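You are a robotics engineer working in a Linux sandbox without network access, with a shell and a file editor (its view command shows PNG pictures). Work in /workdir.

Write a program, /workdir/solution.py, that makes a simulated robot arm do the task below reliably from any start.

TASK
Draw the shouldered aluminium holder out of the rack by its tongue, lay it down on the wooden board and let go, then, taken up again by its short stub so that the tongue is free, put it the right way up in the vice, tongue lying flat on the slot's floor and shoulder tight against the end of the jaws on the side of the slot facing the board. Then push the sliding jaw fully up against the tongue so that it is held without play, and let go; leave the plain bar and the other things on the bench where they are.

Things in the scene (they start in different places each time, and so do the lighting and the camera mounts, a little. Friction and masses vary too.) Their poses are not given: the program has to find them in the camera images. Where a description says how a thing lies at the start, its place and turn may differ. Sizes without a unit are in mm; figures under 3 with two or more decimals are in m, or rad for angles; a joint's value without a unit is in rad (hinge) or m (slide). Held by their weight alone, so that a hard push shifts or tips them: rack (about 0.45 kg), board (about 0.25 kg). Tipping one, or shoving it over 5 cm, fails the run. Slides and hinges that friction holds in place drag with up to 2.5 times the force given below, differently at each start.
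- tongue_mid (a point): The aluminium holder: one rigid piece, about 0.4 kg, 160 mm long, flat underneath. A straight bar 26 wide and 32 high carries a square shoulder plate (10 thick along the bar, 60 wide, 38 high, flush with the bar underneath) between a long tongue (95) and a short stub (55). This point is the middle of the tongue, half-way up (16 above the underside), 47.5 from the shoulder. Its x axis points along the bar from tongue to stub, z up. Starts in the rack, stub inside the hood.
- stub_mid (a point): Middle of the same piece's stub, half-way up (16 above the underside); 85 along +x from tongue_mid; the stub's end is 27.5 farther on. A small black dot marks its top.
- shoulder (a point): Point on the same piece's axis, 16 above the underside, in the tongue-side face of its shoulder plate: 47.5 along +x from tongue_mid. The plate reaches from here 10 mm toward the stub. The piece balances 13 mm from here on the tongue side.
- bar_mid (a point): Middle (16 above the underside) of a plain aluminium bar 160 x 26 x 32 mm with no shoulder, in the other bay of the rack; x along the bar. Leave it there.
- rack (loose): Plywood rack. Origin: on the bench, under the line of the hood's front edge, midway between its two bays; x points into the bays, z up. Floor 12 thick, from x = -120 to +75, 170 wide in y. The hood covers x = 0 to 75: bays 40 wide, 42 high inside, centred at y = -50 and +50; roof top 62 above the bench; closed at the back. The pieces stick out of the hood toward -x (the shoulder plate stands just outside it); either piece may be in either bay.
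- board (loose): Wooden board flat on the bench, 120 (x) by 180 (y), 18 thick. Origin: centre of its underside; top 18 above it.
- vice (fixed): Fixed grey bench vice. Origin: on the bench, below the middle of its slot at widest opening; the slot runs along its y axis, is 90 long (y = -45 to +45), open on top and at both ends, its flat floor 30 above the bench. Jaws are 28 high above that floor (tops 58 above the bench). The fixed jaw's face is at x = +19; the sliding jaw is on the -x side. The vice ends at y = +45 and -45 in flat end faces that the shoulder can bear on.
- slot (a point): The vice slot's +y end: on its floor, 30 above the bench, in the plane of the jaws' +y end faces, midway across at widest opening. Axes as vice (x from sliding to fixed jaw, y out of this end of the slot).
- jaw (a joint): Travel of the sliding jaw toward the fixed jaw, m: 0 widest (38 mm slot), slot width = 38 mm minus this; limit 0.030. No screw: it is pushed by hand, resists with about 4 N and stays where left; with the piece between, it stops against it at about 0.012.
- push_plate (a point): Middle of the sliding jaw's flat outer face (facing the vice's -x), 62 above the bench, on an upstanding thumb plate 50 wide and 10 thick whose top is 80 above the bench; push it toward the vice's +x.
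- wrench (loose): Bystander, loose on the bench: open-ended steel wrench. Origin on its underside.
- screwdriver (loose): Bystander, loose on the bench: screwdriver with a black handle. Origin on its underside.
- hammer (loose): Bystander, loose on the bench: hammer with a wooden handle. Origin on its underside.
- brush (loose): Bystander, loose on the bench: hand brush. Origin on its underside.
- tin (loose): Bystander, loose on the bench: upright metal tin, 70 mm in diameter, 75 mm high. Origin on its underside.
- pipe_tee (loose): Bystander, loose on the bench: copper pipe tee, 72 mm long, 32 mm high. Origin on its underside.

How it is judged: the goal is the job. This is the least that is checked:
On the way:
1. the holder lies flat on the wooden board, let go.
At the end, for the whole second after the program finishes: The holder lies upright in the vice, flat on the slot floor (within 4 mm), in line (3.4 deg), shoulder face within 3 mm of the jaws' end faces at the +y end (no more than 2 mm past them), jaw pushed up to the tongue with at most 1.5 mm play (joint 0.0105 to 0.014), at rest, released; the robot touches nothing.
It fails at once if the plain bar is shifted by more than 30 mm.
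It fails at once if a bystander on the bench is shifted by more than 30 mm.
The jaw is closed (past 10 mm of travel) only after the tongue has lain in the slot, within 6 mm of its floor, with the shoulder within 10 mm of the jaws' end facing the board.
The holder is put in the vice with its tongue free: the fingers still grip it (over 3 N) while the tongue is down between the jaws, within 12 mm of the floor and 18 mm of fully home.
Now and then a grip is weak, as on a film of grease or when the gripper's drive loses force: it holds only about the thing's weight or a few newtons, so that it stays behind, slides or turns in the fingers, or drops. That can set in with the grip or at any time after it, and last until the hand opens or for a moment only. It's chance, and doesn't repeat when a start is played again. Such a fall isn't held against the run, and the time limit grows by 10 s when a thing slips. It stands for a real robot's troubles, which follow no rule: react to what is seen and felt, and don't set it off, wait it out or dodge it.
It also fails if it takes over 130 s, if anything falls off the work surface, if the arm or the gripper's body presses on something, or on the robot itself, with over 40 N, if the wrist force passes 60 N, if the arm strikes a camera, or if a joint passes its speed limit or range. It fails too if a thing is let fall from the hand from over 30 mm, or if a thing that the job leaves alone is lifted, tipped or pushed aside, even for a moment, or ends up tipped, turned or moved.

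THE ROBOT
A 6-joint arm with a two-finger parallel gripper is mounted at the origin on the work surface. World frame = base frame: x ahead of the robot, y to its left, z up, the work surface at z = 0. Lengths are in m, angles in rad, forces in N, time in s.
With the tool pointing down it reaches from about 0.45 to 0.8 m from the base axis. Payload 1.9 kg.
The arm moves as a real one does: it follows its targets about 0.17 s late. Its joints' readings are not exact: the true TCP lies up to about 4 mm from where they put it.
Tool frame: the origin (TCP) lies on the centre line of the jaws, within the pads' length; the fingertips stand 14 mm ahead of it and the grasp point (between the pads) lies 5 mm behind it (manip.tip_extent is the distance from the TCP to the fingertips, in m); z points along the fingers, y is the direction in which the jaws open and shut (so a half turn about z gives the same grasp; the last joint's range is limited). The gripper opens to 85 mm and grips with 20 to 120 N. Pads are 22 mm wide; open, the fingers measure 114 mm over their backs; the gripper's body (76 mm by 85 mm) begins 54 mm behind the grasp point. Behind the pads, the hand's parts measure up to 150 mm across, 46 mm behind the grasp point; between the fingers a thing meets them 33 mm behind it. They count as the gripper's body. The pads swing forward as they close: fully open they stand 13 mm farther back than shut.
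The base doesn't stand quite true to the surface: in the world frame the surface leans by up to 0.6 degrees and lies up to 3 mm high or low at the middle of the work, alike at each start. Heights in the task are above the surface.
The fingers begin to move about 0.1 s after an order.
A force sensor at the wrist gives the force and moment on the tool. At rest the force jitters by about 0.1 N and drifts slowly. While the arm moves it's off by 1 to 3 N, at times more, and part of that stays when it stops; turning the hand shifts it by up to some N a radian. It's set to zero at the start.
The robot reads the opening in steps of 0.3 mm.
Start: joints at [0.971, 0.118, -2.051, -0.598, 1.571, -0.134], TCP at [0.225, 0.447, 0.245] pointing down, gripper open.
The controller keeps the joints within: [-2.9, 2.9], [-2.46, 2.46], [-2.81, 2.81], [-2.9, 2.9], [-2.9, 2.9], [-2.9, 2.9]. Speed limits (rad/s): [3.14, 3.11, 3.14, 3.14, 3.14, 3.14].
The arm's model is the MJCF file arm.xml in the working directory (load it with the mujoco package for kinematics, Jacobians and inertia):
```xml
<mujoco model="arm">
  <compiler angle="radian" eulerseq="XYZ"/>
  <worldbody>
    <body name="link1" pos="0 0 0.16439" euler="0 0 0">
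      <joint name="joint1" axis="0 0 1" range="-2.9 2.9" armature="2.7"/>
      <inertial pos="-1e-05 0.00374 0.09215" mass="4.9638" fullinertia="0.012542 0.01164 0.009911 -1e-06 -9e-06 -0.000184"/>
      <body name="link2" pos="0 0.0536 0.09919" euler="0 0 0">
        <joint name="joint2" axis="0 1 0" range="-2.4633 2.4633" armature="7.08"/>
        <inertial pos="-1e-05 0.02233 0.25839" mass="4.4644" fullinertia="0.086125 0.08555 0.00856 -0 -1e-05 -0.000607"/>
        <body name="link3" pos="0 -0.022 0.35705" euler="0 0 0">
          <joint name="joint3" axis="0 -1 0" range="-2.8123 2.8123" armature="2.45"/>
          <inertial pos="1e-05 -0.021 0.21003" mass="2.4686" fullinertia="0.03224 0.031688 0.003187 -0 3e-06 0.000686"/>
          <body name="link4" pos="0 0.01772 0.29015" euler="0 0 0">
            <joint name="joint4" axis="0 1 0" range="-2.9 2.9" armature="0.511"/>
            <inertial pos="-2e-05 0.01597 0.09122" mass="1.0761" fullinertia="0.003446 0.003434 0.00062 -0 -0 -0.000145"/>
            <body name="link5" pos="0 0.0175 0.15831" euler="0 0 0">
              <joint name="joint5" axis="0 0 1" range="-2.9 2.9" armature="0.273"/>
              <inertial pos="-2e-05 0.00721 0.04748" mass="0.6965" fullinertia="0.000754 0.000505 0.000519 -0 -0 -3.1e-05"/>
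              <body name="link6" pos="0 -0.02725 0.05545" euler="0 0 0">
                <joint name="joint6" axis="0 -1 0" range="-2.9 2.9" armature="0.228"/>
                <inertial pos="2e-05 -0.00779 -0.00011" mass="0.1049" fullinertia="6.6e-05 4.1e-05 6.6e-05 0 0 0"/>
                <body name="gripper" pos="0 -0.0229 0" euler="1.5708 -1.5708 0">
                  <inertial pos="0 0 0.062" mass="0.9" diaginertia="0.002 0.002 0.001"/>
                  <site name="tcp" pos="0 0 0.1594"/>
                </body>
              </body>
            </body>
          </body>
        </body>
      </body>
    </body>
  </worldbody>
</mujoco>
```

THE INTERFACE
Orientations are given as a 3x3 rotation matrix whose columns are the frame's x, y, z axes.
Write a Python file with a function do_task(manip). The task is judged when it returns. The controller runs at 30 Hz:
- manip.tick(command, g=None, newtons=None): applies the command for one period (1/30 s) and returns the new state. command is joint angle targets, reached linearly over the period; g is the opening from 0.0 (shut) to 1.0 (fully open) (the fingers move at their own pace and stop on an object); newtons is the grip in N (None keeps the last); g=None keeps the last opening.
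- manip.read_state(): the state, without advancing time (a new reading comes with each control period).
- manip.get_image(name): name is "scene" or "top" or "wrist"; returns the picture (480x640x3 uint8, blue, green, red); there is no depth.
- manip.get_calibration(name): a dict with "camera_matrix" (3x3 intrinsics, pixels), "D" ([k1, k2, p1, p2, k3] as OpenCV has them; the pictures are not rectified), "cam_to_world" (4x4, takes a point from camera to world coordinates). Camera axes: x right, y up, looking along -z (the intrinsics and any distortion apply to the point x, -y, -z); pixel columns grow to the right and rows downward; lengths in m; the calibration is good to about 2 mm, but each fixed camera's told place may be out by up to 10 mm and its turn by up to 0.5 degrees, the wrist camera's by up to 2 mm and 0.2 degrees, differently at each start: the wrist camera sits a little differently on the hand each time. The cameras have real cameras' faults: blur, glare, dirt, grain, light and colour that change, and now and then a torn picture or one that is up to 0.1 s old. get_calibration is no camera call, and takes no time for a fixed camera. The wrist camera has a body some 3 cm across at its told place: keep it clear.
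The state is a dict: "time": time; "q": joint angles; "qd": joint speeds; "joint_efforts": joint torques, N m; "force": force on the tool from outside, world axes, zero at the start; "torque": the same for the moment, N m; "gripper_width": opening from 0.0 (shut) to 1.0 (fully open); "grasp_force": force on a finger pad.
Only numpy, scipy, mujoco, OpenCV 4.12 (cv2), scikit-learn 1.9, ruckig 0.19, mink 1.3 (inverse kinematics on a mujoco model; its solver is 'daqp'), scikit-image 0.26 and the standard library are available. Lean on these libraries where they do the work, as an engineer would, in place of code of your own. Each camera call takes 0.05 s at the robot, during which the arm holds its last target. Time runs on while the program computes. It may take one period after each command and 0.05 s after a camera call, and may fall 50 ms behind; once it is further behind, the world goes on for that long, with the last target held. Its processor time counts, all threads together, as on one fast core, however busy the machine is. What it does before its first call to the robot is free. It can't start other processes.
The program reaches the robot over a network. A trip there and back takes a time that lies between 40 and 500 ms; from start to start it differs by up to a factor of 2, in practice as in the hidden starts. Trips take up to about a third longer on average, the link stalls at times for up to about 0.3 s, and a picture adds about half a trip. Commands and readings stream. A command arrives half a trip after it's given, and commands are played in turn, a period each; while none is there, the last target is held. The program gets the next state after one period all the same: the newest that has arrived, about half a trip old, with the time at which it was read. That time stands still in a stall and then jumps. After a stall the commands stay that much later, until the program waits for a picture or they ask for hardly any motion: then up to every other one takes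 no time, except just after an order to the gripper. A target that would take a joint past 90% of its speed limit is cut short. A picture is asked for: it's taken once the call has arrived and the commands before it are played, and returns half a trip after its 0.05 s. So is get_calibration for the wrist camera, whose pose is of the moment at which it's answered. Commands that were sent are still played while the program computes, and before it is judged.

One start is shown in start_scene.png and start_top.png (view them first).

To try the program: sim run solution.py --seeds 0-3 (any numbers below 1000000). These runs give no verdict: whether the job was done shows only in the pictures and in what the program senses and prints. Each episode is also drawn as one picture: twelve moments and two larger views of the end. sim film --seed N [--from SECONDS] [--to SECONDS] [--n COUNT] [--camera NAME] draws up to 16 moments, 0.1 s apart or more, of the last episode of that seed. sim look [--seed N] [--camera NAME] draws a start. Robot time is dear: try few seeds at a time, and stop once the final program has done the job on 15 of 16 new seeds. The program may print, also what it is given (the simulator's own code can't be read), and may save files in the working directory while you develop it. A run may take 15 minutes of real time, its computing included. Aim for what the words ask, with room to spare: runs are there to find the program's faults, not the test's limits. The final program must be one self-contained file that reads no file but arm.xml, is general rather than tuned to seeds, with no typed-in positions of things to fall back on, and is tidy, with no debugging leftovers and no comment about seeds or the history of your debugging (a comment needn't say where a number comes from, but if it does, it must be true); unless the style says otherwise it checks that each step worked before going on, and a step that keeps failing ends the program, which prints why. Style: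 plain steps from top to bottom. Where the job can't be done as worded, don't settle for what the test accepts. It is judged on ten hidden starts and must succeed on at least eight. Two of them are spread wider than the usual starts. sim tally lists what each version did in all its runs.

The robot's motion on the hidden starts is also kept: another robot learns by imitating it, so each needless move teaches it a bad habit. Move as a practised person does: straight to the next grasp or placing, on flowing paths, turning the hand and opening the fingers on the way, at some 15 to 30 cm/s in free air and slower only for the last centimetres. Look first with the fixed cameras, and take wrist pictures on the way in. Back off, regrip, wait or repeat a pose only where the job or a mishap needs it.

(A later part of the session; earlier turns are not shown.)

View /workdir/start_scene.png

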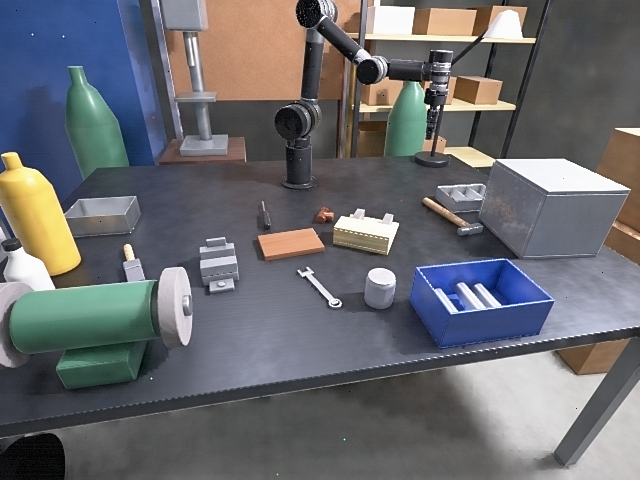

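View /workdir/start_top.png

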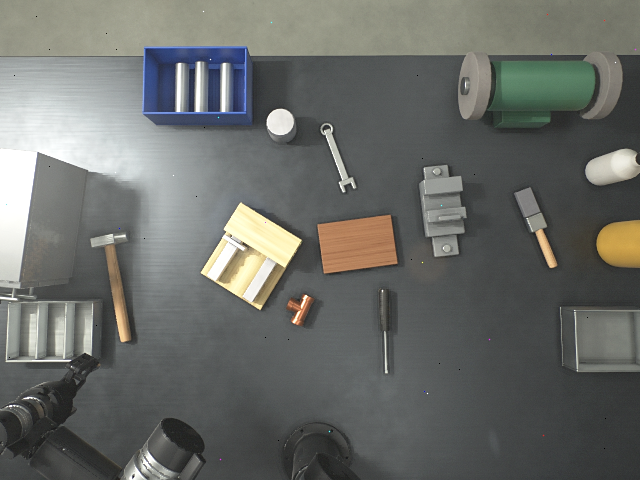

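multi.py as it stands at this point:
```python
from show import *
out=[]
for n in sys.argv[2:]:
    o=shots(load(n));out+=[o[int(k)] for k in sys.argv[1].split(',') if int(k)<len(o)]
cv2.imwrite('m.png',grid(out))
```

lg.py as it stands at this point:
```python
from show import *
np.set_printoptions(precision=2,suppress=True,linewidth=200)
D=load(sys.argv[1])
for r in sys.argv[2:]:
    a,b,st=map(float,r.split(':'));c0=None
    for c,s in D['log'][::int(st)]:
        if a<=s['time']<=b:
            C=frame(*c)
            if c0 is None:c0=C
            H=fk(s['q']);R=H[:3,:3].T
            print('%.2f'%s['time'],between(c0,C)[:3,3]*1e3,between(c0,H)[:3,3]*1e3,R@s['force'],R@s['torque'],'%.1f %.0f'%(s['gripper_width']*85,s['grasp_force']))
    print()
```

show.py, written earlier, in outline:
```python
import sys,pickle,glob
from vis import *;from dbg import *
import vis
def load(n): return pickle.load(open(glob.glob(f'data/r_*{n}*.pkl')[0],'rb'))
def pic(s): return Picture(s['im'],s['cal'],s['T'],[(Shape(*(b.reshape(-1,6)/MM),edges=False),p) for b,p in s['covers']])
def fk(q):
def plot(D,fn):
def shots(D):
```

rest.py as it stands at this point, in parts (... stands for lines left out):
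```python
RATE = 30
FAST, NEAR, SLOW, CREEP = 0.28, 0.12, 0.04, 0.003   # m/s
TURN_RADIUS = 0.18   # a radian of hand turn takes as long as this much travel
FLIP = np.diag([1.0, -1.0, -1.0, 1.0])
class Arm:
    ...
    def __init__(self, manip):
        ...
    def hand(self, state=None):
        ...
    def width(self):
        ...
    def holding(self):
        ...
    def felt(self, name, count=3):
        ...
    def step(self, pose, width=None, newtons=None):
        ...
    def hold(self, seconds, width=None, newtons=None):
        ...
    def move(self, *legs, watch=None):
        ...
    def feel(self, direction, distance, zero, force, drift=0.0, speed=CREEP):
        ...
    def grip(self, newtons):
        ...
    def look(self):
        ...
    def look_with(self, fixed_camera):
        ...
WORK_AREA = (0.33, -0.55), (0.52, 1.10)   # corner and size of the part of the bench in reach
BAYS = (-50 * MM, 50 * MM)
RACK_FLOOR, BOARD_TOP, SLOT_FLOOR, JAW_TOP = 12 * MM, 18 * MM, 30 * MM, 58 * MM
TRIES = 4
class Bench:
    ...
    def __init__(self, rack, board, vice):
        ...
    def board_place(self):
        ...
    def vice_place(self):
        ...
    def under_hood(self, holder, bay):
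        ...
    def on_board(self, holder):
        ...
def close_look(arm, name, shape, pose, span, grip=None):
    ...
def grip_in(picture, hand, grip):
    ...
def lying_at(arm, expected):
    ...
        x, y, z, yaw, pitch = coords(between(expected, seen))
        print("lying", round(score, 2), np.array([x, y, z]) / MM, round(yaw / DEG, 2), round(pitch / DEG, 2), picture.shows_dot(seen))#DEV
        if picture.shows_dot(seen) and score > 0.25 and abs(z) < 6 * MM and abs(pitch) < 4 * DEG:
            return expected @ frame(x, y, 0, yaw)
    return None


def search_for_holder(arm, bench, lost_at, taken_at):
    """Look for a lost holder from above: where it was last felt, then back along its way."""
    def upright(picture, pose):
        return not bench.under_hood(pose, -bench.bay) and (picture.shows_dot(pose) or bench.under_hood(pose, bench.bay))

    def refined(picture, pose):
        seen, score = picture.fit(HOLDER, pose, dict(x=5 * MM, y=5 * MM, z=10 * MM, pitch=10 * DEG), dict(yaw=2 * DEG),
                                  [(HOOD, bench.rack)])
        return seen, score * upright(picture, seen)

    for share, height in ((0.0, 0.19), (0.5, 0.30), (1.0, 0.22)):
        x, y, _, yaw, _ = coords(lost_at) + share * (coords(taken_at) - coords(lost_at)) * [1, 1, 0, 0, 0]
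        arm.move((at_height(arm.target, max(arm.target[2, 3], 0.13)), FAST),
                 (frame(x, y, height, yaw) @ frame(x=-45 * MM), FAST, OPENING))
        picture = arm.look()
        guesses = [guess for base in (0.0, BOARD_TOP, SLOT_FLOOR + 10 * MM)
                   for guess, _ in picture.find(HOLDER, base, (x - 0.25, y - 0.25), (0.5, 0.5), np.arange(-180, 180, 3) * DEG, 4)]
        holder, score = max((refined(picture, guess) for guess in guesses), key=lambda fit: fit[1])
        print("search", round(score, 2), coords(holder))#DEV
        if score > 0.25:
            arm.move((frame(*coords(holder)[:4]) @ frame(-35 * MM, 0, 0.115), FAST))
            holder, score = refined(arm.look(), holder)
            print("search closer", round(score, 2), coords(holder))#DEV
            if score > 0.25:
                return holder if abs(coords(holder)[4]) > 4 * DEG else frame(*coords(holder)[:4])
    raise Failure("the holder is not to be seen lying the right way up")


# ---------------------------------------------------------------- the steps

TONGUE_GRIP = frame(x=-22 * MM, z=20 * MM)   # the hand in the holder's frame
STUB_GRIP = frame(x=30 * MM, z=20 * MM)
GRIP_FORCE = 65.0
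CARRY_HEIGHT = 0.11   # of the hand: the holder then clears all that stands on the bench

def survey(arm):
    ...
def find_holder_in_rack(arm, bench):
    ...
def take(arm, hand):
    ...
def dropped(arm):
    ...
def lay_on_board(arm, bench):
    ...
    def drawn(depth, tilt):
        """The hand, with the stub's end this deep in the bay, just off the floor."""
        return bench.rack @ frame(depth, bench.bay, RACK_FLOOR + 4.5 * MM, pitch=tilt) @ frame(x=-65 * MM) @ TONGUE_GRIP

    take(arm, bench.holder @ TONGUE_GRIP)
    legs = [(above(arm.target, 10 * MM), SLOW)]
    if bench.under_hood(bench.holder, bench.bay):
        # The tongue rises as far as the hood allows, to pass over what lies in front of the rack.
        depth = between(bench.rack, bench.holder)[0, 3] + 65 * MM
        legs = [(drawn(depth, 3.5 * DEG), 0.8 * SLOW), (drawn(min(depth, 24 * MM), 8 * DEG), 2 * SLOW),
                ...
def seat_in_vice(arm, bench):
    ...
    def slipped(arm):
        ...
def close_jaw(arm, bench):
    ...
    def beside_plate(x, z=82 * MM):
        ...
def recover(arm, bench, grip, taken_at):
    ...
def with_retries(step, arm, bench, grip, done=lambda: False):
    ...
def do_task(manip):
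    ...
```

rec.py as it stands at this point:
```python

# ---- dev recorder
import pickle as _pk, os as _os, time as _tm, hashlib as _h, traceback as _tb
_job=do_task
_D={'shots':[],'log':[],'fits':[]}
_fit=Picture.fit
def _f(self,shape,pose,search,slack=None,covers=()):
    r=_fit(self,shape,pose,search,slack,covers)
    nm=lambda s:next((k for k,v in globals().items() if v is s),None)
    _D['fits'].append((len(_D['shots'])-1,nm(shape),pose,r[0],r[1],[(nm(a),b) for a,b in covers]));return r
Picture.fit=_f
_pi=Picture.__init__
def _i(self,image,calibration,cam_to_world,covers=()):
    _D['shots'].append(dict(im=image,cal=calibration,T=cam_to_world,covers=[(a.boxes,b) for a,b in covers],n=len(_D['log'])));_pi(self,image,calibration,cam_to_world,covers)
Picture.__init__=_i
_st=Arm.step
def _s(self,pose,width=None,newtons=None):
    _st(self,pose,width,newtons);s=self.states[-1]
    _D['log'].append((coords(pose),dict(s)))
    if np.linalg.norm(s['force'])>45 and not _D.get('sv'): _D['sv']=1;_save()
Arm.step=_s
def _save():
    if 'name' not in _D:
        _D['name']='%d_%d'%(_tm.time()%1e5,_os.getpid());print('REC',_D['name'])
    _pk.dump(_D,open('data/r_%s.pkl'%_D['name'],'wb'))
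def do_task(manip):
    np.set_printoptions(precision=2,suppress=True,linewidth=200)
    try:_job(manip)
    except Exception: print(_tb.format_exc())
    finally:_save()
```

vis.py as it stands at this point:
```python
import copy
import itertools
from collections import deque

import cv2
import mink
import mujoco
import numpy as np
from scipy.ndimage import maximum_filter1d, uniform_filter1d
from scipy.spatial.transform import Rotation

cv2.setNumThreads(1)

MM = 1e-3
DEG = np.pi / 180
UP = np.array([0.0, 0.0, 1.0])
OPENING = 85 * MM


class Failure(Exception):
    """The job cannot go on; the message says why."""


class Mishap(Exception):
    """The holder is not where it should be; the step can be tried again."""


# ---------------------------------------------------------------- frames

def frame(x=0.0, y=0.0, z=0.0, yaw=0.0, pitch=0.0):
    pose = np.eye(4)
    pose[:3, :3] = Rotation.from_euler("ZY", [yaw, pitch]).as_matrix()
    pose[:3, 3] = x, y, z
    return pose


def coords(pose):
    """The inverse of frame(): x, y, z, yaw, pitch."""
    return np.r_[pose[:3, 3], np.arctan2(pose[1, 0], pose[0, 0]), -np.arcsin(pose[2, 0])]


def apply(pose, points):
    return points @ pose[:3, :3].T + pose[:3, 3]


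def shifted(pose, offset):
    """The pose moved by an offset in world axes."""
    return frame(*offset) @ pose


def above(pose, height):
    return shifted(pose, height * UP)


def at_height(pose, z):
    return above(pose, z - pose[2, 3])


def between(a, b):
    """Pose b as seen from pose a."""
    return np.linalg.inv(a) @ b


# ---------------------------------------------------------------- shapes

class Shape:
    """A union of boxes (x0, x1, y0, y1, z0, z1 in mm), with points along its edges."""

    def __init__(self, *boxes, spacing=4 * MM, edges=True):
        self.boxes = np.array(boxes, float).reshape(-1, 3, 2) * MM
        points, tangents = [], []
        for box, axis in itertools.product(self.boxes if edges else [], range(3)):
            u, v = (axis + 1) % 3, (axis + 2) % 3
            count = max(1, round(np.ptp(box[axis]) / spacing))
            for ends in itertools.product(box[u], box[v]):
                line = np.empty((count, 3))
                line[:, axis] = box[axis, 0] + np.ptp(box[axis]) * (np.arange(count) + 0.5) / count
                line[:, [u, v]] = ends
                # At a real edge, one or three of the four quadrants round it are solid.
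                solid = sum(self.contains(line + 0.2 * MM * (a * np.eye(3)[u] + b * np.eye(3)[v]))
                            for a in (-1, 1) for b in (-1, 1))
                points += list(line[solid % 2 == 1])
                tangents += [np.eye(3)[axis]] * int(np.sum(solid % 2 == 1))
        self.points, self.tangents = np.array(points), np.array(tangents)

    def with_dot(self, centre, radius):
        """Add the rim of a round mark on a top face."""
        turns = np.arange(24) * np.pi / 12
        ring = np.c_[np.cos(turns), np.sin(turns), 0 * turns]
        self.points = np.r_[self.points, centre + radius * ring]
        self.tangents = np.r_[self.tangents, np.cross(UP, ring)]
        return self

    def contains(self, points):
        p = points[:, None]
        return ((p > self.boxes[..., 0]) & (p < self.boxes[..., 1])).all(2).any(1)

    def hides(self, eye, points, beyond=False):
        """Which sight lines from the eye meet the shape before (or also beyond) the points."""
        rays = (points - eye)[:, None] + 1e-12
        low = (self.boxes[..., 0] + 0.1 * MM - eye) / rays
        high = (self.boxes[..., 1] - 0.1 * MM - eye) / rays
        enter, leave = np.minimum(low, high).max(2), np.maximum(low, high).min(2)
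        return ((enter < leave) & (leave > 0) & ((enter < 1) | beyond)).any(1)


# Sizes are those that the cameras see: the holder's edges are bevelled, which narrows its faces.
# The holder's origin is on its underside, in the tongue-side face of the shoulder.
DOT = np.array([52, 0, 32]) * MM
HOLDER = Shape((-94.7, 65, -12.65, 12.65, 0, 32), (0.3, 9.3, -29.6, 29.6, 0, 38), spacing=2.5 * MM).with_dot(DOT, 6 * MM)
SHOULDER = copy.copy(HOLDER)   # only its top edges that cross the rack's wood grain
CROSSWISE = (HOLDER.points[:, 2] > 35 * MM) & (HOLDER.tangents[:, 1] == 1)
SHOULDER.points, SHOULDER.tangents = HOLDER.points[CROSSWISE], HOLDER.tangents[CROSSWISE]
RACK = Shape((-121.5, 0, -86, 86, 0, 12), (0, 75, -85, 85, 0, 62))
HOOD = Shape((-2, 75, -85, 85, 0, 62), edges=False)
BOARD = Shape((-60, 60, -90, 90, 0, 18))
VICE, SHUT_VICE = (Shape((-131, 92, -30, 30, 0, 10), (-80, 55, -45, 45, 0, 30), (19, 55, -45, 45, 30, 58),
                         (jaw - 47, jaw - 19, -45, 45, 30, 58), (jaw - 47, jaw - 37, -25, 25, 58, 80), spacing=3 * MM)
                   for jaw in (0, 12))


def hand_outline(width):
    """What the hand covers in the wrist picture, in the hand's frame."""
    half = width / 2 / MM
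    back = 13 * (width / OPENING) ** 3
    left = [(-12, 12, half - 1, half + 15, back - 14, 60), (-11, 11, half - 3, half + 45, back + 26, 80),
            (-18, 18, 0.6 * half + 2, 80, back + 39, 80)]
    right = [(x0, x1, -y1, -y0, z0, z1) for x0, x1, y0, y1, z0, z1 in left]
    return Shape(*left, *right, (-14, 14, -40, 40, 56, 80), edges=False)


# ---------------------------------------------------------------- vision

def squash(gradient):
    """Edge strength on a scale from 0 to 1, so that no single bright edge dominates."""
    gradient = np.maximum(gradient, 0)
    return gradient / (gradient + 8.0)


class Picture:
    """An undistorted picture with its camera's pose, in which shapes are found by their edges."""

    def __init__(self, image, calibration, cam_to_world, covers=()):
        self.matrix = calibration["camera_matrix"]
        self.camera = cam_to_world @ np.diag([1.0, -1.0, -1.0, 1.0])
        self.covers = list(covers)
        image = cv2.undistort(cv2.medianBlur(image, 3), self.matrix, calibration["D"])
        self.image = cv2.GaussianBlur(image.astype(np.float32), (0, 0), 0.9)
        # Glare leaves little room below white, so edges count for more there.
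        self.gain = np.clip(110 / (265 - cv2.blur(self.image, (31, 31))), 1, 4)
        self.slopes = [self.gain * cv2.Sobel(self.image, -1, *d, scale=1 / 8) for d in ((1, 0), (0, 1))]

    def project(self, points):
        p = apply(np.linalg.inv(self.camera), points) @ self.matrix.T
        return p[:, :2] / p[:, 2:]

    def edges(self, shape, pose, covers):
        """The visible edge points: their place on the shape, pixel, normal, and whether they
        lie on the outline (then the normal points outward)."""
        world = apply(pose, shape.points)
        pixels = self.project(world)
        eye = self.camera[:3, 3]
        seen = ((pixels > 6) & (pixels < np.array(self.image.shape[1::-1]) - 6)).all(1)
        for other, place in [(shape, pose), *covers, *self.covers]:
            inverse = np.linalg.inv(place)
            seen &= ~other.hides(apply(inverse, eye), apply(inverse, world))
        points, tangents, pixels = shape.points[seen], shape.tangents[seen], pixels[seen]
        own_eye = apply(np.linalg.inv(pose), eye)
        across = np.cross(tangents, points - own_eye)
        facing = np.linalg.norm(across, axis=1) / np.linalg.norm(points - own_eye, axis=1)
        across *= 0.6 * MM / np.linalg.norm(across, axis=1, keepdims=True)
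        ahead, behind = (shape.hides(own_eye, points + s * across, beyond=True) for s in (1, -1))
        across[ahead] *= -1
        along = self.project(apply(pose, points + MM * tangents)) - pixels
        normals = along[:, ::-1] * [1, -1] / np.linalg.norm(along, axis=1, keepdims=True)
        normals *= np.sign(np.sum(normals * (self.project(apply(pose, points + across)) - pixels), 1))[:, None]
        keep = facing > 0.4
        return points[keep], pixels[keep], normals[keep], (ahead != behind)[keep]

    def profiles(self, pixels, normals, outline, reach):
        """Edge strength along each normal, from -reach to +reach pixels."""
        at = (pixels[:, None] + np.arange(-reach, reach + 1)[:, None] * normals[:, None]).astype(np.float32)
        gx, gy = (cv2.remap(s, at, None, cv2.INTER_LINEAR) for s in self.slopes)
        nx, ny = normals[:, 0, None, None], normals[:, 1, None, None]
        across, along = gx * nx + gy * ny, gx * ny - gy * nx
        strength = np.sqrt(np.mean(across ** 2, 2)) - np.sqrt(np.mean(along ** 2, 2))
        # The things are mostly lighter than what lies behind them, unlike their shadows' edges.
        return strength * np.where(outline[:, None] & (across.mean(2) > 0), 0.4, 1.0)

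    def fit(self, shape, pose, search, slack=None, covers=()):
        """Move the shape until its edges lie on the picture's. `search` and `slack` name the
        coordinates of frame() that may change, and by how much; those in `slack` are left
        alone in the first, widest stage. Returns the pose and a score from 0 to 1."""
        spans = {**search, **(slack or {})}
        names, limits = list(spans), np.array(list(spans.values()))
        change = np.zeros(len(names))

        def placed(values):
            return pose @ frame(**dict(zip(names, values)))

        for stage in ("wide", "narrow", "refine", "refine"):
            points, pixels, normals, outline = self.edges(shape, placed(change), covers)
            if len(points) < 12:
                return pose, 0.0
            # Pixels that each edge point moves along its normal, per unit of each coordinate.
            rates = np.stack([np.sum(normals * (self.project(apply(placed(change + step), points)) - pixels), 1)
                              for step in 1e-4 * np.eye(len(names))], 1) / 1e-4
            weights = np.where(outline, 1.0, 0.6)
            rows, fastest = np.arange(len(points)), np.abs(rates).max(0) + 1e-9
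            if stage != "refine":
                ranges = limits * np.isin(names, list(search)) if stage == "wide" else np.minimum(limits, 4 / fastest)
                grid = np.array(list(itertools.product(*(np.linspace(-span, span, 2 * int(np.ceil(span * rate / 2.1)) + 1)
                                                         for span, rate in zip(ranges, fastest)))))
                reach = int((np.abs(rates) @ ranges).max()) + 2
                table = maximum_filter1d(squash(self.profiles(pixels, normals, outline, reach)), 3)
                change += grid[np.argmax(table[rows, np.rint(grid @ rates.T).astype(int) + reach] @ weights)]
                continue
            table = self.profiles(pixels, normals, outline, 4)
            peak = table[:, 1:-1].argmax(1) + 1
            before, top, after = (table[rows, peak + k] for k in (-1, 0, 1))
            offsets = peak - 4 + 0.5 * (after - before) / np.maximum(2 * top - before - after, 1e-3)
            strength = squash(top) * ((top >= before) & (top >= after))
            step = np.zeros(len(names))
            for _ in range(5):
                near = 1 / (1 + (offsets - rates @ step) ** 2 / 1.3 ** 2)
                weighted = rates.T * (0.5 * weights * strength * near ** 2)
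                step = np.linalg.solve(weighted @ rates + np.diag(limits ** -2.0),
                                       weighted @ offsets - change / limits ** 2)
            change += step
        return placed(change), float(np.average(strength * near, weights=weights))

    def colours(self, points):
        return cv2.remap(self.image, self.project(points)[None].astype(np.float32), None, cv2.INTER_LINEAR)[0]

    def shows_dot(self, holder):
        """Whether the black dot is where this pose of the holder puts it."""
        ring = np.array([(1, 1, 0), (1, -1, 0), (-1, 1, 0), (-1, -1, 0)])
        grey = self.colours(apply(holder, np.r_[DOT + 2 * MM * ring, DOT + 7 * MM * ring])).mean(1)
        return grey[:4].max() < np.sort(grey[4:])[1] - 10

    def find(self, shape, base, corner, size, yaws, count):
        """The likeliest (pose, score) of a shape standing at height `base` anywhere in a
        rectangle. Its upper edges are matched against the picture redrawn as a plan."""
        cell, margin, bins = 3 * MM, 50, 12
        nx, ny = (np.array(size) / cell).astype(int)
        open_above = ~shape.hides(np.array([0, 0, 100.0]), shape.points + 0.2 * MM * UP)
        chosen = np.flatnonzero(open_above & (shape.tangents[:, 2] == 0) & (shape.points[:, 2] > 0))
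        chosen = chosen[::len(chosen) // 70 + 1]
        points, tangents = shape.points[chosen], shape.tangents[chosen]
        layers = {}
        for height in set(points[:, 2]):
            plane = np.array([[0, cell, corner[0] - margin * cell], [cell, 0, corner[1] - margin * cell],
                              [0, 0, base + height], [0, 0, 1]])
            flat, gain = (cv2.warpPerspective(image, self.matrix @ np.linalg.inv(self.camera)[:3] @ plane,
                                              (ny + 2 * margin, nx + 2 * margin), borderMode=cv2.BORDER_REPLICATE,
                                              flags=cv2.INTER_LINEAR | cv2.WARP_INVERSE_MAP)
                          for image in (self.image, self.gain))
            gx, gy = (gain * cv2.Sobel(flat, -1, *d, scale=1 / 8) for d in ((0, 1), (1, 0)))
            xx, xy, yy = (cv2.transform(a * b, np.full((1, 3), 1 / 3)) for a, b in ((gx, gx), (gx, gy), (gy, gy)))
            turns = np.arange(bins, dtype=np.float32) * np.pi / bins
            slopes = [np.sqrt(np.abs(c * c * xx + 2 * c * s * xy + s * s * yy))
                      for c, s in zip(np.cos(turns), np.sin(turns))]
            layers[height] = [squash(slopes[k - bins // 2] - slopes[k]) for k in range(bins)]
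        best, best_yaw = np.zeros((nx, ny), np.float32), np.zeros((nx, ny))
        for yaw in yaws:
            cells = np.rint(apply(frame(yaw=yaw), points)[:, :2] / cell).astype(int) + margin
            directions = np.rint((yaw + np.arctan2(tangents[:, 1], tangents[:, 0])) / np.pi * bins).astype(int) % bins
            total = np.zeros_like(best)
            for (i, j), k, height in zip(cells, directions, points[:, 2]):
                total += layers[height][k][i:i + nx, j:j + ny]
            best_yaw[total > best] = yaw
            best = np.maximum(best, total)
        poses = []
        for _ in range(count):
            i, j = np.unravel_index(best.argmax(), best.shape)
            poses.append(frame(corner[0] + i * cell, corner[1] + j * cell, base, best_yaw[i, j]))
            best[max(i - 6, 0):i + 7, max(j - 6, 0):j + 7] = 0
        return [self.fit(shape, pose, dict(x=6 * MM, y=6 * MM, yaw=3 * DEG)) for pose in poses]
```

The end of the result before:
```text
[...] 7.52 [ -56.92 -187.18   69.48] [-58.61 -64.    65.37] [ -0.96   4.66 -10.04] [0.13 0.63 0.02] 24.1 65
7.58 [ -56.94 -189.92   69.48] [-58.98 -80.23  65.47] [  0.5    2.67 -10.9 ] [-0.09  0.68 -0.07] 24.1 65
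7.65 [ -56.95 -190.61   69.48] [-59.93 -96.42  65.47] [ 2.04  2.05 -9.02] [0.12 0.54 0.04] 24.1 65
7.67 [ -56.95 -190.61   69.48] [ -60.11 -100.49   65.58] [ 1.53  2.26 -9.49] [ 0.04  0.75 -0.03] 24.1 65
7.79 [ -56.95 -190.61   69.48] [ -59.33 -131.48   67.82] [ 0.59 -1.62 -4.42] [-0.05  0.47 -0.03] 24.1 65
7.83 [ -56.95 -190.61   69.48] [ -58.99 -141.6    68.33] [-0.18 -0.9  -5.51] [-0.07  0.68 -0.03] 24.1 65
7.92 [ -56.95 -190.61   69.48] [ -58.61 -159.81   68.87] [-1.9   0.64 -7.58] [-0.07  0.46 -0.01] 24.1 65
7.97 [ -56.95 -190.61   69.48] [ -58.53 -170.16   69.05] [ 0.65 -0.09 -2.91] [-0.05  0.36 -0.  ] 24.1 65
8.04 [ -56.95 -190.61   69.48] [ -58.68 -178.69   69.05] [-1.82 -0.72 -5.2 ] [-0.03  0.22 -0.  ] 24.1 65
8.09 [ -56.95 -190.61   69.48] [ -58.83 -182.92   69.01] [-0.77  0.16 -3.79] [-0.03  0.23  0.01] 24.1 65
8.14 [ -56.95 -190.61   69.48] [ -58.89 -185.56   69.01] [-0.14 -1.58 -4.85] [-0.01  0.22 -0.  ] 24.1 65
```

```bash
cd /workdir; python - <<'E'
s=open('rest.py').read()
s=s.replace("(drawn(depth, 3.5 * DEG), 0.8 * SLOW), (drawn(min(depth, 24 * MM), 8 * DEG), 2 * SLOW),","(drawn(depth, 1 * DEG), SLOW / 2), (drawn(min(depth, 24 * MM), 8 * DEG), 1.5 * SLOW),")
open('rest.py','w').write(s)
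s=open('rec.py').read()
s=s.replace("    try:_job(manip)\n","    try:_job(manip);_D['end']=manip.get_image('top')\n")
open('rec.py','w').write(s)
E
mv data/r_* old/
mk(){ (cat vis.py rest.py; echo "WHICH,AT=$2,$3"; cat inj.py rec.py) > dev_$1.py; }
mk b 1 66; mk d 2 34;  mk e 2 43
for x in "b 13" "d 17" "e 9"; do set -- $x; sim run dev_$1.py --seeds $2 | grep -v -e printed; done
```

```text
seed 13: ran (39.53 s, 1.22 s of it while the program computed)
  peaks (forces smoothed over 0.04 s; joint_speed as a share of its limit): {'wrist_N': 30.18, 'joint_speed': 0.66}
    top [0.67 0.76 0.53]
    rack 0.71 [-8.59 -7.45 -1.09  8.14] z -1.1
    bays [0.57 0.09] [-30.55 -52.51  12.    -3.48]
    INJECT
    grip 0.15 [-2.27 -1.11 -0.27] -4.58 False
    Trying again: the holder has shifted in the fingers
    search 0.62 [0.5  0.05 0.   0.81 0.01]
    search closer 0.76 [ 0.5   0.05 -0.    0.81  0.01]
    grip 0.57 [-0.56  0.55  0.81] 0.64 True
    board 0.77 [2.87 1.   1.11 5.67] z 0.0
    board touch [0.  0.  0.1]
    lying 0.54 [ 0.03 -0.33 -0.77] -0.07 -0.38 True
       lift -0.22   lift -0.22   lift -0.23   lift -0.23   lift -0.23   lift -0.23grip 0.6 [1.23 0.86 2.09] -0.44 True
    vice 0.6 [-0.13  0.34 -0.86  9.41] z -0.8
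    floor touch [ 3.82 -0.   -0.34]
    shoulder touch [ 0.78 -0.   -0.34]
    lying 0.5 [0.41 0.03 0.02] -0.15 -0.01 True
    seat [ 1.2   0.03 -0.34 -2.61]
    push [-48.93  -0.    82.  ]
    final 23.5 [ 0.72  0.46  0.   -3.41] True
    REC 22886_3647
seed 13 drawn, picture: /workdir/pics/film_39_13.png
1 run
seed 17: ran (44.32 s, 1.4 s of it while the program computed)
  peaks (forces smoothed over 0.04 s; joint_speed as a share of its limit): {'wrist_N': 32.38, 'joint_speed': 0.61}
    top [0.7  0.77 0.57]
    rack 0.61 [11.52 -1.35 -1.08  7.68] z -1.1
    bays [0.03 0.66] [-19.73  53.32  12.   -33.79]
    grip 0.54 [ 0.56 -0.73  1.28] 0.92 True
    board 0.74 [ 0.31 -0.6   2.27  4.25] z 1.2
    board touch [-0.   -0.    0.49]
    lying 0.53 [-0.76 -0.74 -0.18] -0.34 -0.02 True
       lift -0.02INJECT
    Trying again: the tongue does not come up with the stub
    search 0.74 [ 0.42 -0.07  0.02  1.61  0.02]
    search closer 0.72 [ 0.42 -0.07  0.02  1.61  0.02]
       lift -0.13   lift -0.13grip 0.57 [ 1.32 -0.5   1.26] 0.27 True
    vice 0.61 [ 0.99 -1.34 -0.44  5.28] z 0.7
    floor touch [ 3.4   0.   -0.61]
    shoulder touch [ 1.05  0.   -0.61]
    lying 0.53 [1.48 0.1  1.74] -0.04 0.33 True
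    seat [ 2.52  0.1  -0.61 -0.63]
    push [-47.39  -0.    82.  ]
    final 25.1 [ 0.91 -0.08  0.   -0.83] True
    REC 22930_4731
seed 17 drawn, picture: /workdir/pics/film_40_17.png
1 run
seed 9: stopped at 26.89 s: the force at the wrist passed 60 N (26.89 s, 1.27 s of it while the program computed)
  peaks (forces smoothed over 0.04 s; joint_speed as a share of its limit): {'wrist_N': 65.43, 'joint_speed': 0.5}
    top [0.7  0.82 0.62]
    rack 0.71 [-13.45   0.04  -1.68  11.1 ] z -1.7
    bays [0.55 0.08] [-31.95 -49.04  12.    18.79]
    grip 0.54 [1.14 0.26 0.99] 1.06 True
    board 0.75 [ 2.91  1.42  0.46 10.94] z -1.2
    board touch [ 0.   -0.    0.24]
    lying 0.5 [ 0.5  -0.58 -0.5 ] -0.15 -1.12 True
       lift -0.19   lift -0.19   lift -0.19INJECT
    grip 0.1 [ 8.56 -0.78 -5.64] -0.18 False
    Trying again: the holder has shifted in the fingers
    search 0.26 [ 0.51 -0.19  0.04 -1.46 -0.19]
    search closer 0.29 [ 0.51 -0.19  0.02 -1.43 -0.17]
    REC 22954_5755
seed 9 drawn, picture: /workdir/pics/film_41_9.png
1 run
```

```bash
cd /workdir; python multi.py 4,5,6 22954; python lg.py 22930 14.5:17:1 | cut -c1-130 | head -60
```

View /workdir/m.png

```text
14.77 [0. 0. 0.] [ 0.05  0.15 -0.1 ] [-0.39  1.06  0.01] [-0.03 -0.01 -0.03] 84.9 0
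14.79 [ 0.24 -0.   -0.  ] [ 0.    0.12 -0.07] [-0.27  1.06 -0.04] [-0.04 -0.02 -0.03] 84.9 0
14.79 [ 0.73 -0.   -0.01] [ 0.    0.12 -0.07] [-0.27  1.06 -0.04] [-0.04 -0.02 -0.03] 84.9 0
14.79 [ 1.55 -0.01 -0.02] [ 0.    0.12 -0.07] [-0.27  1.06 -0.04] [-0.04 -0.02 -0.03] 84.9 0
14.79 [ 2.78 -0.01 -0.03] [ 0.    0.12 -0.07] [-0.27  1.06 -0.04] [-0.04 -0.02 -0.03] 84.9 0
14.95 [ 4.49 -0.02 -0.06] [ 0.02  0.13 -0.07] [-0.36  1.23 -0.03] [-0.04 -0.02 -0.02] 84.9 0
14.97 [ 6.77 -0.02 -0.09] [ 0.01  0.15 -0.07] [-0.36  1.06 -0.02] [-0.04 -0.01 -0.03] 84.9 0
15.00 [ 9.55 -0.04 -0.12] [ 0.03  0.15 -0.07] [-0.39  0.94  0.04] [-0.05 -0.02 -0.03] 84.9 0
15.03 [12.73 -0.05 -0.16] [-0.01  0.12 -0.04] [-0.46  1.09  0.09] [-0.05 -0.01 -0.03] 84.9 0
15.07 [16.24 -0.06 -0.2 ] [-0.02  0.12 -0.05] [-0.27  1.14  0.22] [-0.04 -0.01 -0.03] 84.9 0
15.07 [20.   -0.07 -0.25] [ 0.01  0.13 -0.07] [-0.59  0.92 -0.01] [-0.04 -0.02 -0.03] 84.9 0
15.08 [23.92 -0.09 -0.3 ] [ 0.02  0.14 -0.06] [-0.27  0.95 -0.12] [-0.04 -0.02 -0.02] 84.9 0
15.12 [27.89 -0.1  -0.35] [-0.    0.14 -0.05] [-0.31  1.12  0.18] [-0.05 -0.01 -0.02] 84.9 0
15.15 [31.75 -0.12 -0.4 ] [ 0.04  0.17 -0.07] [-0.36  1.06  0.16] [-0.05 -0.01 -0.02] 84.9 0
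15.24 [35.43 -0.13 -0.45] [ 0.02  0.16 -0.08] [-0.35  1.    0.01] [-0.04 -0.01 -0.02] 84.9 0
15.27 [38.83 -0.14 -0.49] [ 0.02  0.13 -0.04] [-0.37  1.1   0.04] [-0.04 -0.02 -0.01] 84.9 0
15.30 [41.88 -0.15 -0.53] [ 0.03  0.15 -0.06] [-0.71  1.31 -0.  ] [-0.05  0.   -0.02] 84.9 0
15.33 [44.49 -0.16 -0.56] [ 0.19  0.11 -0.06] [-0.67  1.1   0.04] [-0.04 -0.   -0.03] 84.9 0
15.38 [46.59 -0.17 -0.59] [ 0.55 -0.02 -0.04] [-0.33  1.01  0.  ] [-0.04 -0.   -0.03] 84.9 0
15.41 [48.14 -0.18 -0.61] [ 1.1  -0.09 -0.08] [-0.84  1.13  0.28] [-0.04  0.   -0.02] 84.9 0
15.44 [49.23 -0.18 -0.62] [ 1.9  -0.31 -0.06] [-0.71  0.84  0.72] [-0.04  0.   -0.02] 84.9 0
15.48 [49.94 -0.18 -0.63] [ 3.46 -0.52 -0.15] [-0.63  0.14  0.38] [-0.06  0.   -0.03] 84.9 0
15.52 [50.35 -0.19 -0.63] [ 5.29 -0.45 -0.32] [-0.54  1.15 -0.52] [-0.05  0.02 -0.02] 84.9 0
15.55 [50.54 -0.19 -0.64] [ 7.52 -0.45 -0.29] [-0.52  1.14 -0.33] [-0.04  0.01 -0.02] 84.9 0
15.55 [50.6  -0.19 -0.64] [ 7.52 -0.45 -0.29] [-0.52  1.14 -0.33] [-0.04  0.01 -0.02] 84.9 0
15.57 [50.6  -0.19 -0.64] [ 9.45 -0.48 -0.18] [0.14 1.05 0.37] [-0.04  0.   -0.03] 84.9 0
15.61 [50.6  -0.19 -0.64] [12.37 -0.51 -0.01] [-0.45  1.52 -0.55] [-0.03  0.   -0.03] 84.9 0
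15.65 [50.6  -0.19 -0.64] [16.43 -0.57  0.19] [-0.46  0.9  -0.44] [-0.04 -0.01 -0.03] 84.9 0
15.68 [50.6  -0.19 -0.64] [19.97 -0.61  0.31] [-0.49  1.47 -0.31] [-0.04 -0.02 -0.03] 84.9 0
15.72 [50.6  -0.19 -0.64] [23.66 -0.64  0.44] [-0.7   1.13 -0.2 ] [-0.04 -0.02 -0.03] 84.9 0
15.75 [50.6  -0.19 -0.64] [27.33 -0.73  0.59] [0.59 0.5  1.18] [-0.04 -0.03 -0.03] 84.9 0
15.81 [50.6  -0.19 -0.64] [33.55 -0.86  0.79] [-0.44  0.22  0.22] [-0.04 -0.04 -0.02] 84.9 0
15.83 [50.6  -0.19 -0.64] [36.03 -0.9   0.81] [0.14 0.02 0.07] [-0.04 -0.04 -0.02] 84.9 0
15.84 [50.6  -0.19 -0.64] [36.8  -0.9   0.84] [ 0.36  0.25 -0.05] [-0.05 -0.03 -0.02] 84.9 0
15.88 [50.6  -0.19 -0.64] [39.74 -0.88  0.75] [ 1.03  0.6  -0.23] [-0.05 -0.04 -0.02] 84.9 0
15.91 [50.6  -0.19 -0.64] [42.23 -0.8   0.57] [ 0.83  0.94 -0.38] [-0.04 -0.03 -0.02] 84.9 0
15.93 [50.6  -0.19 -0.64] [43.35 -0.78  0.48] [ 0.37  0.65 -0.7 ] [-0.05 -0.04 -0.03] 84.9 0
15.95 [50.6  -0.19 -0.64] [44.79 -0.69  0.32] [ 0.62  0.39 -0.4 ] [-0.05 -0.04 -0.04] 84.9 0
15.98 [50.6  -0.19 -0.64] [46.42 -0.6   0.12] [ 0.37  0.46 -0.67] [-0.05 -0.04 -0.03] 84.9 0
16.02 [50.6  -0.19 -0.64] [47.71 -0.53 -0.02] [-0.29  0.67 -0.18] [-0.05 -0.03 -0.02] 84.9 0
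16.12 [50.6  -0.19 -0.64] [49.74 -0.37 -0.34] [-0.2   1.12  0.04] [-0.05 -0.03 -0.03] 80.5 0
16.12 [50.6  -0.19 -0.64] [49.74 -0.37 -0.34] [-0.2   1.12  0.04] [-0.05 -0.03 -0.03] 80.5 0
16.14 [50.6  -0.19 -0.64] [49.97 -0.35 -0.38] [-0.3   0.89  0.25] [-0.05 -0.02 -0.02] 77.2 0
16.18 [50.6  -0.19 -0.64] [50.15 -0.33 -0.43] [-0.61  1.22  0.21] [-0.05 -0.02 -0.03] 72.8 0
16.21 [50.6  -0.19 -0.64] [50.24 -0.31 -0.48] [-0.23  0.96 -0.2 ] [-0.05 -0.02 -0.02] 68.3 0
16.27 [50.6  -0.19 -0.64] [50.34 -0.29 -0.51] [-0.34  0.89 -0.06] [-0.04 -0.02 -0.01] 60.0 0
16.30 [50.6  -0.19 -0.64] [50.31 -0.27 -0.52] [-0.6   0.96 -0.16] [-0.05 -0.01 -0.02] 55.1 0
16.35 [50.6  -0.19 -0.64] [50.35 -0.24 -0.55] [-0.15  0.92  0.08] [-0.05 -0.02 -0.02] 47.6 0
16.38 [50.6  -0.19 -0.64] [50.37 -0.22 -0.59] [-0.34  1.21  0.09] [-0.04 -0.01 -0.02] 42.3 0
16.42 [50.6  -0.19 -0.64] [50.39 -0.21 -0.58] [-0.42  1.13  0.12] [-0.04 -0.02 -0.02] 37.4 0
16.45 [50.6  -0.19 -0.64] [50.4  -0.22 -0.58] [-0.21  1.01  0.15] [-0.04 -0.02 -0.02] 32.1 0
16.48 [50.6  -0.19 -0.64] [50.39 -0.22 -0.59] [-1.23 -1.69 -0.02] [-0.75  0.06  0.01] 26.8 2
16.50 [50.6  -0.19 -0.64] [50.34 -0.45 -0.3 ] [-0.21  1.81 12.89] [ 0.45 -0.19 -0.12] 24.9 67
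16.53 [50.6  -0.19 -0.61] [50.33 -0.5  -0.26] [-0.47  1.18 -0.47] [ 0.04 -0.07 -0.04] 24.9 66
16.57 [50.6  -0.19 -0.53] [50.35 -0.49 -0.28] [-0.58  0.82  0.01] [ 0.02 -0.02 -0.02] 24.9 66
16.60 [50.6  -0.19 -0.36] [50.34 -0.51 -0.27] [-0.95  1.01  0.1 ] [ 0.04  0.   -0.02] 24.9 66
16.63 [50.6  -0.19 -0.09] [50.34 -0.52 -0.27] [-1.09  0.89 -0.07] [ 0.02  0.02 -0.02] 24.9 66
16.67 [50.6  -0.19  0.32] [50.34 -0.52 -0.25] [-0.92  1.21 -0.06] [ 0.03  0.05 -0.01] 24.9 66
16.68 [50.6  -0.19  0.89] [50.35 -0.55 -0.25] [-0.41  0.49  1.58] [-0.01 -0.01 -0.03] 24.9 66
16.71 [50.6  -0.19  1.65] [50.35 -0.53 -0.26] [-0.73  1.41  1.83] [ 0.19  0.04 -0.05] 24.9 66
```

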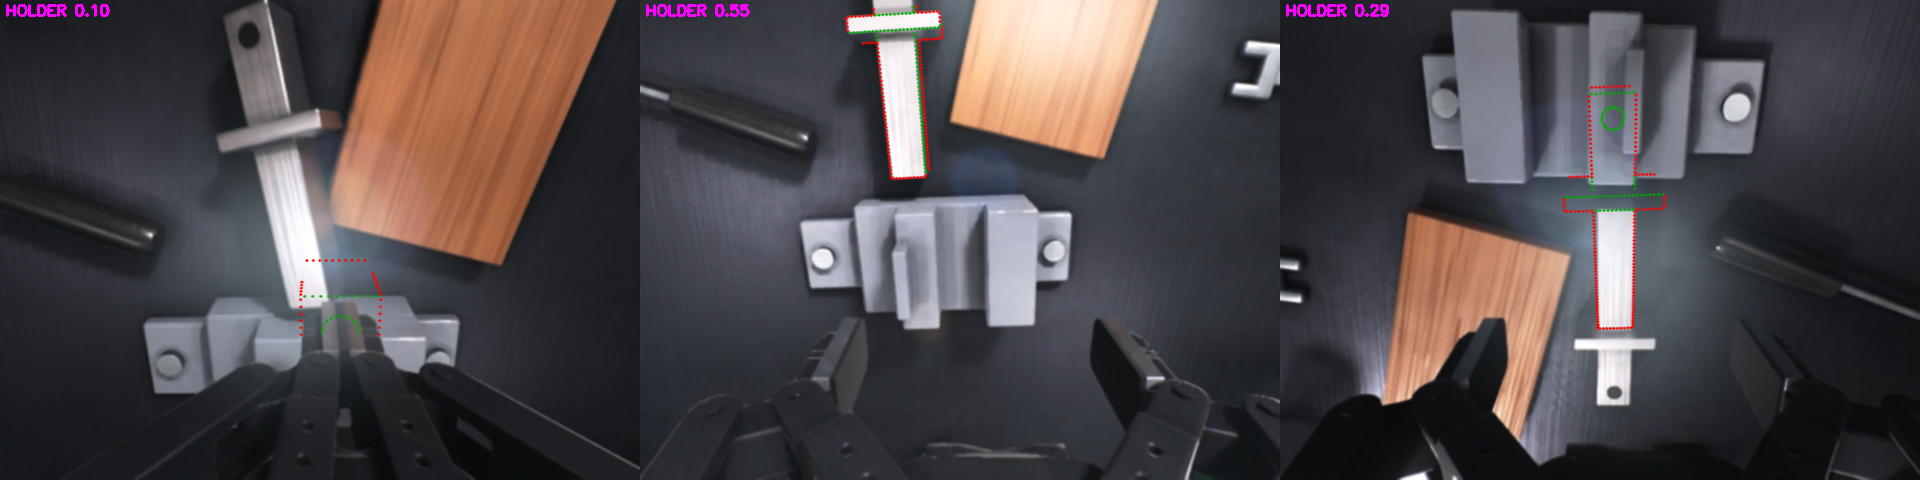

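```bash
cd /workdir; python - <<'E'
s=open('rest.py').read()
i=s.index("def search_for_holder");j=s.index("# ---------------------------------------------------------------- the steps")
s=s[:i]+'''def holder_near(picture, bench, guess):
    """Fit the holder, which may lie tilted, near a guess. The score is zero for the plain bar
    or if too little is in view, and higher if the dot is seen or must be hidden by the hood."""
    hood = [(HOOD, bench.rack)]
    seen, score = picture.fit(HOLDER, guess, dict(x=5 * MM, y=5 * MM, z=10 * MM, pitch=10 * DEG), dict(yaw=2 * DEG), hood)
    if score == 0 or bench.under_hood(seen, -bench.bay) or len(picture.edges(HOLDER, seen, hood)[0]) < 110:
        return seen, 0.0, False
    upright = picture.shows_dot(seen) or bench.under_hood(seen, bench.bay)
    return seen, score + 0.1 * upright, upright


def holder_around(picture, bench, x, y):
    guesses = [guess for base in (0.0, BOARD_TOP, (SLOT_FLOOR + JAW_TOP) / 2) for guess, _ in
               picture.find(HOLDER, base, (x - 0.25, y - 0.25), (0.5, 0.5), np.arange(-180, 180, 3) * DEG, 4)]
    return max((holder_near(picture, bench, guess) for guess in guesses), key=lambda fit: fit[1])


def search_for_holder(arm, bench, lost_at, taken_at):
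    """Look for a lost holder from above: where it was last felt, then back along its way."""
    for share, height in ((0.0, 0.19), (0.5, 0.30), (1.0, 0.22)):
        x, y, _, yaw, _ = coords(lost_at) + share * (coords(taken_at) - coords(lost_at)) * [1, 1, 0, 0, 0]
        arm.move((at_height(arm.target, max(arm.target[2, 3], 0.13)), FAST),
                 (frame(x, y, height, yaw) @ frame(x=-20 * MM), FAST, OPENING))
        holder, score, _ = holder_around(arm.look(), bench, x, y)
        print("search", round(score, 2), coords(holder))#DEV
        if score > 0.38:
            arm.move((frame(*coords(holder)[:4]) @ frame(-35 * MM, 0, 0.115), FAST))
            holder, score, upright = holder_near(arm.look(), bench, holder)
            print("search closer", round(score, 2), coords(holder), upright)#DEV
            if upright and score > 0.45:
                return holder if abs(coords(holder)[4]) > 4 * DEG else frame(*coords(holder)[:4])
    raise Failure("the holder is not to be seen lying the right way up")


'''+s[j:]
open('rest.py','w').write(s)
s=open('vis.py').read()
s=s.replace("np.sort(grey[4:])[1] - 10","0.85 * np.sort(grey[4:])[1]")
open('vis.py','w').write(s)
E
cat > t15.py <<'E'
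from show import *
np.set_printoptions(precision=2,suppress=True,linewidth=200)
R=[];ring = np.array([(1, 1, 0), (1, -1, 0), (-1, 1, 0), (-1, -1, 0)])
for f in sorted(glob.glob('old/r_22[3-9]*')+glob.glob('data/r_*')+glob.glob('old/r_21668*')):
    D=pickle.load(open(f,'rb'))
    rack=[q for q in D['fits'] if q[0]==1 and q[1]=='RACK'][0][3]
    sh=[q for q in D['fits'] if q[0]==1 and q[1] in('SHOULDER',)] or [q for q in D['fits'] if q[0]==1 and q[1]=='HOLDER']
    b=Bench(rack,None,None);b.bay=.05*np.sign(between(rack,max(sh,key=lambda q:q[4])[3])[1,3])
    for k,s in enumerate(D['shots']):
        fs=[q for q in D['fits'] if q[0]==k and q[1]=='HOLDER']
        if k>1 and len(fs)>12:
            H=s['covers'][0][1];h,sc,u=holder_around(pic(s),b,*H[:2,3]);print(f,k,round(sc,2),u,coords(h))
        elif k>1 and fs and fs[0][4]>.35:
            g=pic(s).colours(apply(fs[0][3], np.r_[DOT + 2 * MM * ring, DOT + 7 * MM * ring])).mean(1);R.append(g[:4].max()/np.sort(g[4:])[1])
print(np.sort(R))
E
export OMP_NUM_THREADS=1 OPENBLAS_NUM_THREADS=1; python t15.py
```

```text
data/r_22886_3647.pkl 3 0.72 True [0.5  0.05 0.   0.81 0.01]
data/r_22930_4731.pkl 4 0.84 True [ 0.42 -0.07  0.02  1.61  0.02]
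data/r_22954_5755.pkl 5 0.55 False [ 0.49 -0.08  0.    1.69 -0.01]
old/r_22309_22199.pkl 4 0.81 True [ 0.67 -0.    0.01  1.55  0.02]
old/r_22309_22199.pkl 8 0.81 True [ 0.67 -0.    0.01  1.56  0.02]
old/r_22322_22197.pkl 6 0.73 True [0.57 0.06 0.02 1.61 0.01]
old/r_22322_22197.pkl 11 0.75 True [0.57 0.05 0.02 1.59 0.01]
old/r_22707_32086.pkl 6 0.75 True [ 0.45  0.03  0.02  1.43 -0.08]
old/r_22723_865.pkl 4 0.18 True [ 0.6  -0.27  0.04  2.86 -0.  ]
old/r_22723_865.pkl 5 0.45 False [0.51 0.04 0.01 0.94 0.07]
old/r_22761_1687.pkl 4 0.56 True [ 0.5   0.04  0.01  1.67 -0.04]
old/r_22786_2747.pkl 4 0.54 False [ 0.5  -0.24 -0.   -1.97 -0.01]
old/r_22786_2747.pkl 5 0.33 False [ 0.5  -0.24  0.   -1.97 -0.01]
[0.31 0.32 0.32 0.33 0.34 0.34 0.34 0.34 0.35 0.35 0.35 0.35 0.36 0.36 0.37 0.37 0.37 0.37 0.37 0.37 0.37 0.37 0.38 0.38 0.38 0.38 0.38 0.38 0.38 0.39 0.39 0.39 0.39 0.39 0.39 0.39 0.39 0.4  0.4
 0.4  0.4  0.4  0.4  0.4  0.4  0.4  0.41 0.42 0.43 0.44 0.44 0.44 0.44 0.44 0.44 0.44 0.45 0.45 0.46 0.46 0.48 0.48 0.48 0.48 0.48 0.49 0.51 0.52 0.52 0.53 0.54 0.55 0.56 0.62 0.63 0.63 0.69 0.7
 0.72 0.73 0.76 0.77 0.77]
```

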